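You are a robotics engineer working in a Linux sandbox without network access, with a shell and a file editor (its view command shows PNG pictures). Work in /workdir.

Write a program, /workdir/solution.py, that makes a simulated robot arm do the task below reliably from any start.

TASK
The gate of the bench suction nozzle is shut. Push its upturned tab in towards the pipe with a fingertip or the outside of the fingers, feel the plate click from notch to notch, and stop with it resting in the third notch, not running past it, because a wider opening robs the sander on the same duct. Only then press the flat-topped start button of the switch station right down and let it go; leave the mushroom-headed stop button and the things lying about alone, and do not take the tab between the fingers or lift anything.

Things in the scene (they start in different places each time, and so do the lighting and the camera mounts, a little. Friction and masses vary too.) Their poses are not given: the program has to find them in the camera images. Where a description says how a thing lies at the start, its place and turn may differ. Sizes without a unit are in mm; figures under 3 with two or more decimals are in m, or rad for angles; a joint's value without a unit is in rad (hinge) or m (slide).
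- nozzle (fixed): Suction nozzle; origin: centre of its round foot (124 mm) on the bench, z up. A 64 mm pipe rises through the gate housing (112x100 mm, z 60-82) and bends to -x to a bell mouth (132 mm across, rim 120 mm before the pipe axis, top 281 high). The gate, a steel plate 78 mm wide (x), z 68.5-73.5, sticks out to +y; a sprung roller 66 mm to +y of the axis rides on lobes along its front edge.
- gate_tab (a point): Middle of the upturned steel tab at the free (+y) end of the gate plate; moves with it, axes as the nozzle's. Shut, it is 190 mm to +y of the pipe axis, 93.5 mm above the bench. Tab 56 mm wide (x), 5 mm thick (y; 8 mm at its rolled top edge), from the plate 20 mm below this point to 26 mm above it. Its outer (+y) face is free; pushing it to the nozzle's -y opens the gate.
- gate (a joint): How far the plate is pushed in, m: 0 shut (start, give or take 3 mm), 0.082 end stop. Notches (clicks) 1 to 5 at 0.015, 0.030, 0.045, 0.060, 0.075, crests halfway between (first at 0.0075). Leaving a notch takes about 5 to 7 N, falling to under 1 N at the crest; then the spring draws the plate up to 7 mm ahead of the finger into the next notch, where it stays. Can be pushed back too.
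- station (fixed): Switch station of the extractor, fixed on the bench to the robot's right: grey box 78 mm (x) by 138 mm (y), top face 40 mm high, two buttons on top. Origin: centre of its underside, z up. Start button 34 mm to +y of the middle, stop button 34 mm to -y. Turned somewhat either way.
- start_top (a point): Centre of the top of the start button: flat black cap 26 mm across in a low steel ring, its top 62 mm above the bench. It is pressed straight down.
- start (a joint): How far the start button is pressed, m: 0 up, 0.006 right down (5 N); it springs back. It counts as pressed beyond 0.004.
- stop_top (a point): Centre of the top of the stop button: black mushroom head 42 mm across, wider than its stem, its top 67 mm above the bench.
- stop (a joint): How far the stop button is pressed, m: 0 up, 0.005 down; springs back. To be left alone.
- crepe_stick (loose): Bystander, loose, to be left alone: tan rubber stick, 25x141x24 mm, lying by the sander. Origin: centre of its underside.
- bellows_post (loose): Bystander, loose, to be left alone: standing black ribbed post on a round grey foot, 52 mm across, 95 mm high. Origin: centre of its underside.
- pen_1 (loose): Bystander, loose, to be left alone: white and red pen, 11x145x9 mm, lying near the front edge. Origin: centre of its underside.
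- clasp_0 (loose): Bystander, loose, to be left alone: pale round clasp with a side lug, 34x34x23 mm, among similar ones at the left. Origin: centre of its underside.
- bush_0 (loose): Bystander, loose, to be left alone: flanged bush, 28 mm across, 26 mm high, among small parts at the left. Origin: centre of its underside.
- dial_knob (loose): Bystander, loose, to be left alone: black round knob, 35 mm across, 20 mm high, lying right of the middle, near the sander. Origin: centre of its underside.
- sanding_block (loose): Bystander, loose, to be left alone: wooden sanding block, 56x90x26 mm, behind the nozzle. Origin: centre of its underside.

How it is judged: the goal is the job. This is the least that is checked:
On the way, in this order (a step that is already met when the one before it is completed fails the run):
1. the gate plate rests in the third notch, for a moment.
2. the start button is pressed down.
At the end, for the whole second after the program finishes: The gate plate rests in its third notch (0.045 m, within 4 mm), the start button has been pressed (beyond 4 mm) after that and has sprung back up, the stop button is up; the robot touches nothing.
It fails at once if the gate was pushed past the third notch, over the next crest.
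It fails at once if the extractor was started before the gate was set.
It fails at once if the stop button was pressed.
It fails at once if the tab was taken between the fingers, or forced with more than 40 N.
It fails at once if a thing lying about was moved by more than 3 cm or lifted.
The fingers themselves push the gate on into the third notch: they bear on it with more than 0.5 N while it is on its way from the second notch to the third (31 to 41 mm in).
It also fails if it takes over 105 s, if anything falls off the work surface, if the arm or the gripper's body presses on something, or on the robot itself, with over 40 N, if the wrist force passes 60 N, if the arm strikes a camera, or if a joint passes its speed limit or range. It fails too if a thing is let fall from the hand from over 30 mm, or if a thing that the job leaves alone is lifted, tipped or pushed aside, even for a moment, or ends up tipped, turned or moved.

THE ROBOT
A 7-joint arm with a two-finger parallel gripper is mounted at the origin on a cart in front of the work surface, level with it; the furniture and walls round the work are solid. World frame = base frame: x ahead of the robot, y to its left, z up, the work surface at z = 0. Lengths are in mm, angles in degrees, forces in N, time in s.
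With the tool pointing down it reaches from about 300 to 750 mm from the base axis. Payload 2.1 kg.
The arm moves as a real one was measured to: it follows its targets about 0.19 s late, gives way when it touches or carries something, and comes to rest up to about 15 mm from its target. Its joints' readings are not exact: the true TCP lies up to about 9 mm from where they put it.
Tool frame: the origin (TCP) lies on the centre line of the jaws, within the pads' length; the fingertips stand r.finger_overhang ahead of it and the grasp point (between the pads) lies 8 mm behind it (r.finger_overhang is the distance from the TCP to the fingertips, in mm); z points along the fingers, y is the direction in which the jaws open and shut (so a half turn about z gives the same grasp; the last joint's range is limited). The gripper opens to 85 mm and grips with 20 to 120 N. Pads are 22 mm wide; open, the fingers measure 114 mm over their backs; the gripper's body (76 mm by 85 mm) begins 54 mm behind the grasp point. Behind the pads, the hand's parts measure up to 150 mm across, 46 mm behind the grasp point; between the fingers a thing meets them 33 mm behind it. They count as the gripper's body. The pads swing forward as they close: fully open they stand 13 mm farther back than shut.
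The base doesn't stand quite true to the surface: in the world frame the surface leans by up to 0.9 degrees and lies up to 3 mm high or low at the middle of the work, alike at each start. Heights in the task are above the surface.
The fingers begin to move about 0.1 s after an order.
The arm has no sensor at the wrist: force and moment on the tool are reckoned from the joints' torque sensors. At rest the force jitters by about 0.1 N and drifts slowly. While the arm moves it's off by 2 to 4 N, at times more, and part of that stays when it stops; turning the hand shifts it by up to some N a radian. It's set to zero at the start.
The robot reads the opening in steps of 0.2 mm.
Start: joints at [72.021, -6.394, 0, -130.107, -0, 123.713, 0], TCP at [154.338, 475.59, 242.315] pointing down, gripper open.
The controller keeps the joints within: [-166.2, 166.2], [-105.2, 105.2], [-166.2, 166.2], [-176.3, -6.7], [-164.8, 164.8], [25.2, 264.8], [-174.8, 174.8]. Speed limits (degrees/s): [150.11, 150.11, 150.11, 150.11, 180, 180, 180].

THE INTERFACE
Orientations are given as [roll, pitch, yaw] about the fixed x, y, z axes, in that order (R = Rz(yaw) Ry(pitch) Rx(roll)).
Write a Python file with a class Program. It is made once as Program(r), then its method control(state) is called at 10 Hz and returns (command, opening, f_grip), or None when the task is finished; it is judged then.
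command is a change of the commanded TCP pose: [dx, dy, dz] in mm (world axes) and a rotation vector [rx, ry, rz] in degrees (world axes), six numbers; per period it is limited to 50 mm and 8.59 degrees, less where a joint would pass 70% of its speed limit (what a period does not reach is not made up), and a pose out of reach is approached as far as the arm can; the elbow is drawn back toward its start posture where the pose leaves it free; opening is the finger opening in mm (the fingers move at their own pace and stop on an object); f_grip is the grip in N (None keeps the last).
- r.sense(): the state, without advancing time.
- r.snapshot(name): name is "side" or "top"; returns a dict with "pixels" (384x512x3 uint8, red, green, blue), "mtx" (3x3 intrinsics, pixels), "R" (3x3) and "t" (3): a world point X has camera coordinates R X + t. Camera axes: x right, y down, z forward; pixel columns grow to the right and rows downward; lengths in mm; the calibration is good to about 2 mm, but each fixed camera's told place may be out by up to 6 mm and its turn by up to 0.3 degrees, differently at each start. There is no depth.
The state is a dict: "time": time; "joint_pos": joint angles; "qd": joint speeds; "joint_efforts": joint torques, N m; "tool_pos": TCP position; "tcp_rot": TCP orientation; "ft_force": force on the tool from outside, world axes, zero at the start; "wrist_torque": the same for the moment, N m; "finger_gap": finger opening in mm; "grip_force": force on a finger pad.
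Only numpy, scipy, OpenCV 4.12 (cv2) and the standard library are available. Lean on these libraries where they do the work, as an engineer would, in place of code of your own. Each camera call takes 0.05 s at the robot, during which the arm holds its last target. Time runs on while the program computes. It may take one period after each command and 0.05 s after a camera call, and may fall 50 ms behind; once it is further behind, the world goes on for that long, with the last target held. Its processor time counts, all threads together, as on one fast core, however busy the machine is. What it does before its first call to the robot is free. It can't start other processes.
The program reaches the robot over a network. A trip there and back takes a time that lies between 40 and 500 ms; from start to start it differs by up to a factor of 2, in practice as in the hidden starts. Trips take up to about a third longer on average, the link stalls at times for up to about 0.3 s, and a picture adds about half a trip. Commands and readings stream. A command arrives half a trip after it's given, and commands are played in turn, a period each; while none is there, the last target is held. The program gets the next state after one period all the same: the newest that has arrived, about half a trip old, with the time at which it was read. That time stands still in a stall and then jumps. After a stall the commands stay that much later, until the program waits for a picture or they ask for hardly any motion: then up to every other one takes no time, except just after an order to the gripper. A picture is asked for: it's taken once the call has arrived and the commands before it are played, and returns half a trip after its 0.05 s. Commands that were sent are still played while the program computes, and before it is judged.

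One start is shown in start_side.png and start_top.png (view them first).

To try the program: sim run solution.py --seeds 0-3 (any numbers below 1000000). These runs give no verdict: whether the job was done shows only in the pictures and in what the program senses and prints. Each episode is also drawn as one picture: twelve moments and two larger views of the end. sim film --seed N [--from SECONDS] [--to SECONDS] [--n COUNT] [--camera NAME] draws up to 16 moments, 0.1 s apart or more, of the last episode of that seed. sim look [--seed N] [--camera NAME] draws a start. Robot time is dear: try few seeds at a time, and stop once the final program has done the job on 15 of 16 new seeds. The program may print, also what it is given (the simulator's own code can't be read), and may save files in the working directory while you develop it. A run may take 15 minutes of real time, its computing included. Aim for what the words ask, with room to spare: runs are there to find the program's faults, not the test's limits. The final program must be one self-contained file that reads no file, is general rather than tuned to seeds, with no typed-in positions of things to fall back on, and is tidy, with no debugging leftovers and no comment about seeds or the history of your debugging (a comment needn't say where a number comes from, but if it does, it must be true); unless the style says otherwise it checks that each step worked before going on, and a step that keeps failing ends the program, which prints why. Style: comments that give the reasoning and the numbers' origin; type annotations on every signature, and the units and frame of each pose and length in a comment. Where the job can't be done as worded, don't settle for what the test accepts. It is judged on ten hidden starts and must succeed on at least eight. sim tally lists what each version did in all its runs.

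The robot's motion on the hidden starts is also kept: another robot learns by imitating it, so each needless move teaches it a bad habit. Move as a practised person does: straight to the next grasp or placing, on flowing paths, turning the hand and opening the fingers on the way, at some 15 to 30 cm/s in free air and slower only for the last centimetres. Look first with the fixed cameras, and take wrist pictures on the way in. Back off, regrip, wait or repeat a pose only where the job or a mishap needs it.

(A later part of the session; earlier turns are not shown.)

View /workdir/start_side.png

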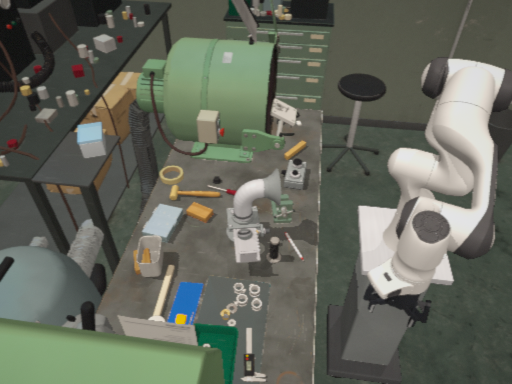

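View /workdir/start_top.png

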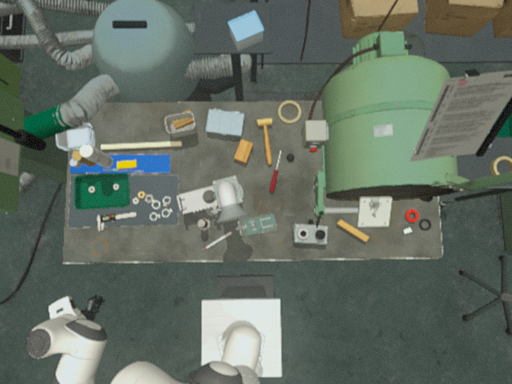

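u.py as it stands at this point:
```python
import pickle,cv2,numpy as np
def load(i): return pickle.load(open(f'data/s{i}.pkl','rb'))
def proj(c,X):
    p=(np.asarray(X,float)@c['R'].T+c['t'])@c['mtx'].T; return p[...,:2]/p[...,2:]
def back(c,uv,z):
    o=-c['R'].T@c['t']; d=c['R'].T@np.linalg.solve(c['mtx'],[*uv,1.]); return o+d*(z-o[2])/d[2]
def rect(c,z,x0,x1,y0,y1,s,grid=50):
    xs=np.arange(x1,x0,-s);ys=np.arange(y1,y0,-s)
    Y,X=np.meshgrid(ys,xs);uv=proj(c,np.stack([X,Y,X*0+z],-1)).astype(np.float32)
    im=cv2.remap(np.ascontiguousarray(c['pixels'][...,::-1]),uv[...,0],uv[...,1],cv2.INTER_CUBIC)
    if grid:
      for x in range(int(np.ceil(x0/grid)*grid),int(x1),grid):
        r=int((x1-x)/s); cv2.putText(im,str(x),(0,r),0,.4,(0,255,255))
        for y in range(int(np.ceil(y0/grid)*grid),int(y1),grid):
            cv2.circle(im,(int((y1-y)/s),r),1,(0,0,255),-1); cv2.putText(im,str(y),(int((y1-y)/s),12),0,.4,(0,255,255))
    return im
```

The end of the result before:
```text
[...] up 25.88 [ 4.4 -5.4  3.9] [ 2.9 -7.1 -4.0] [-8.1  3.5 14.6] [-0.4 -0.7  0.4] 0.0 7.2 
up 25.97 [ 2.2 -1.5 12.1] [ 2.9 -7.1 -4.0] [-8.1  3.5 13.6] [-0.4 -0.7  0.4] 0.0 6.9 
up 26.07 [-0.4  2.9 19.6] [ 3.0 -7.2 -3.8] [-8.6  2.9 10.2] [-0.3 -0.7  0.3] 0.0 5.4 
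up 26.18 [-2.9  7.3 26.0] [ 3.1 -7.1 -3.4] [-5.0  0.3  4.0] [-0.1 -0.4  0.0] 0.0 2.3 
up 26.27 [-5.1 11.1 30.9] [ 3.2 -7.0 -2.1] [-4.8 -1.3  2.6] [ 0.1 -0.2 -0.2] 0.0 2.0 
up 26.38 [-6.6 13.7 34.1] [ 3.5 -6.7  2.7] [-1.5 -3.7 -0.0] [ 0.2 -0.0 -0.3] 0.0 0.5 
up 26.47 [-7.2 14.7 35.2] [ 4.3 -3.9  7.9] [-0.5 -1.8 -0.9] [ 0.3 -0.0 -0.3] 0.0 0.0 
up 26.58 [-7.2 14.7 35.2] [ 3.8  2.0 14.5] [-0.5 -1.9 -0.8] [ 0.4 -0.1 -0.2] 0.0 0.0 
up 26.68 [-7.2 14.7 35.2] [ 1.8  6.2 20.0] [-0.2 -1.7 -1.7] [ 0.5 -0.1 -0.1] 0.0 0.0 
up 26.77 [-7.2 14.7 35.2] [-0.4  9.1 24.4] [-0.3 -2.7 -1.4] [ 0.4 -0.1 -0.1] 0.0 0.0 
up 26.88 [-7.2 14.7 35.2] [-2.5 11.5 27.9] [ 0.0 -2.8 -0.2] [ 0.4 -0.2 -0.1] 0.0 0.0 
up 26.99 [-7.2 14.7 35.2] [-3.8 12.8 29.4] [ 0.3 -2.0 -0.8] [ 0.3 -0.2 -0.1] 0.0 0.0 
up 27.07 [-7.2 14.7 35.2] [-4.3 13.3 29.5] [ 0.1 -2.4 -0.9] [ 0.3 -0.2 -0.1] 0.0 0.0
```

View /workdir/pics/film_15_3.png

```bash
cd /workdir; cp data/run.pkl data/exp1.pkl; cat > pv.py <<'E'
from u import *
from scipy.spatial.transform import Rotation as Ro
log,pics,info=pickle.load(open('data/exp1.pkl','rb'))
rows=[]
for n in('top','side'):
  row=[]
  for d,st in pics[1:]:
    c=d[n];tip=st['tool_pos']+Ro.from_euler('xyz',st['tcp_rot'],degrees=True).apply([0,0,11.]);u,v=proj(c,tip);a,b=int(u)-50,int(v)-50
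    im=cv2.resize(c['pixels'][b:b+100,a:a+100,::-1],None,fx=5,fy=5,interpolation=cv2.INTER_CUBIC);cv2.circle(im,(int((u-a+.5)*5),int((v-b+.5)*5)),2,(0,0,255),-1);row.append(im)
  rows.append(np.hstack(row))
cv2.imwrite('z1.png',np.vstack(rows))
E
python3 pv.py
```

View /workdir/z1.png

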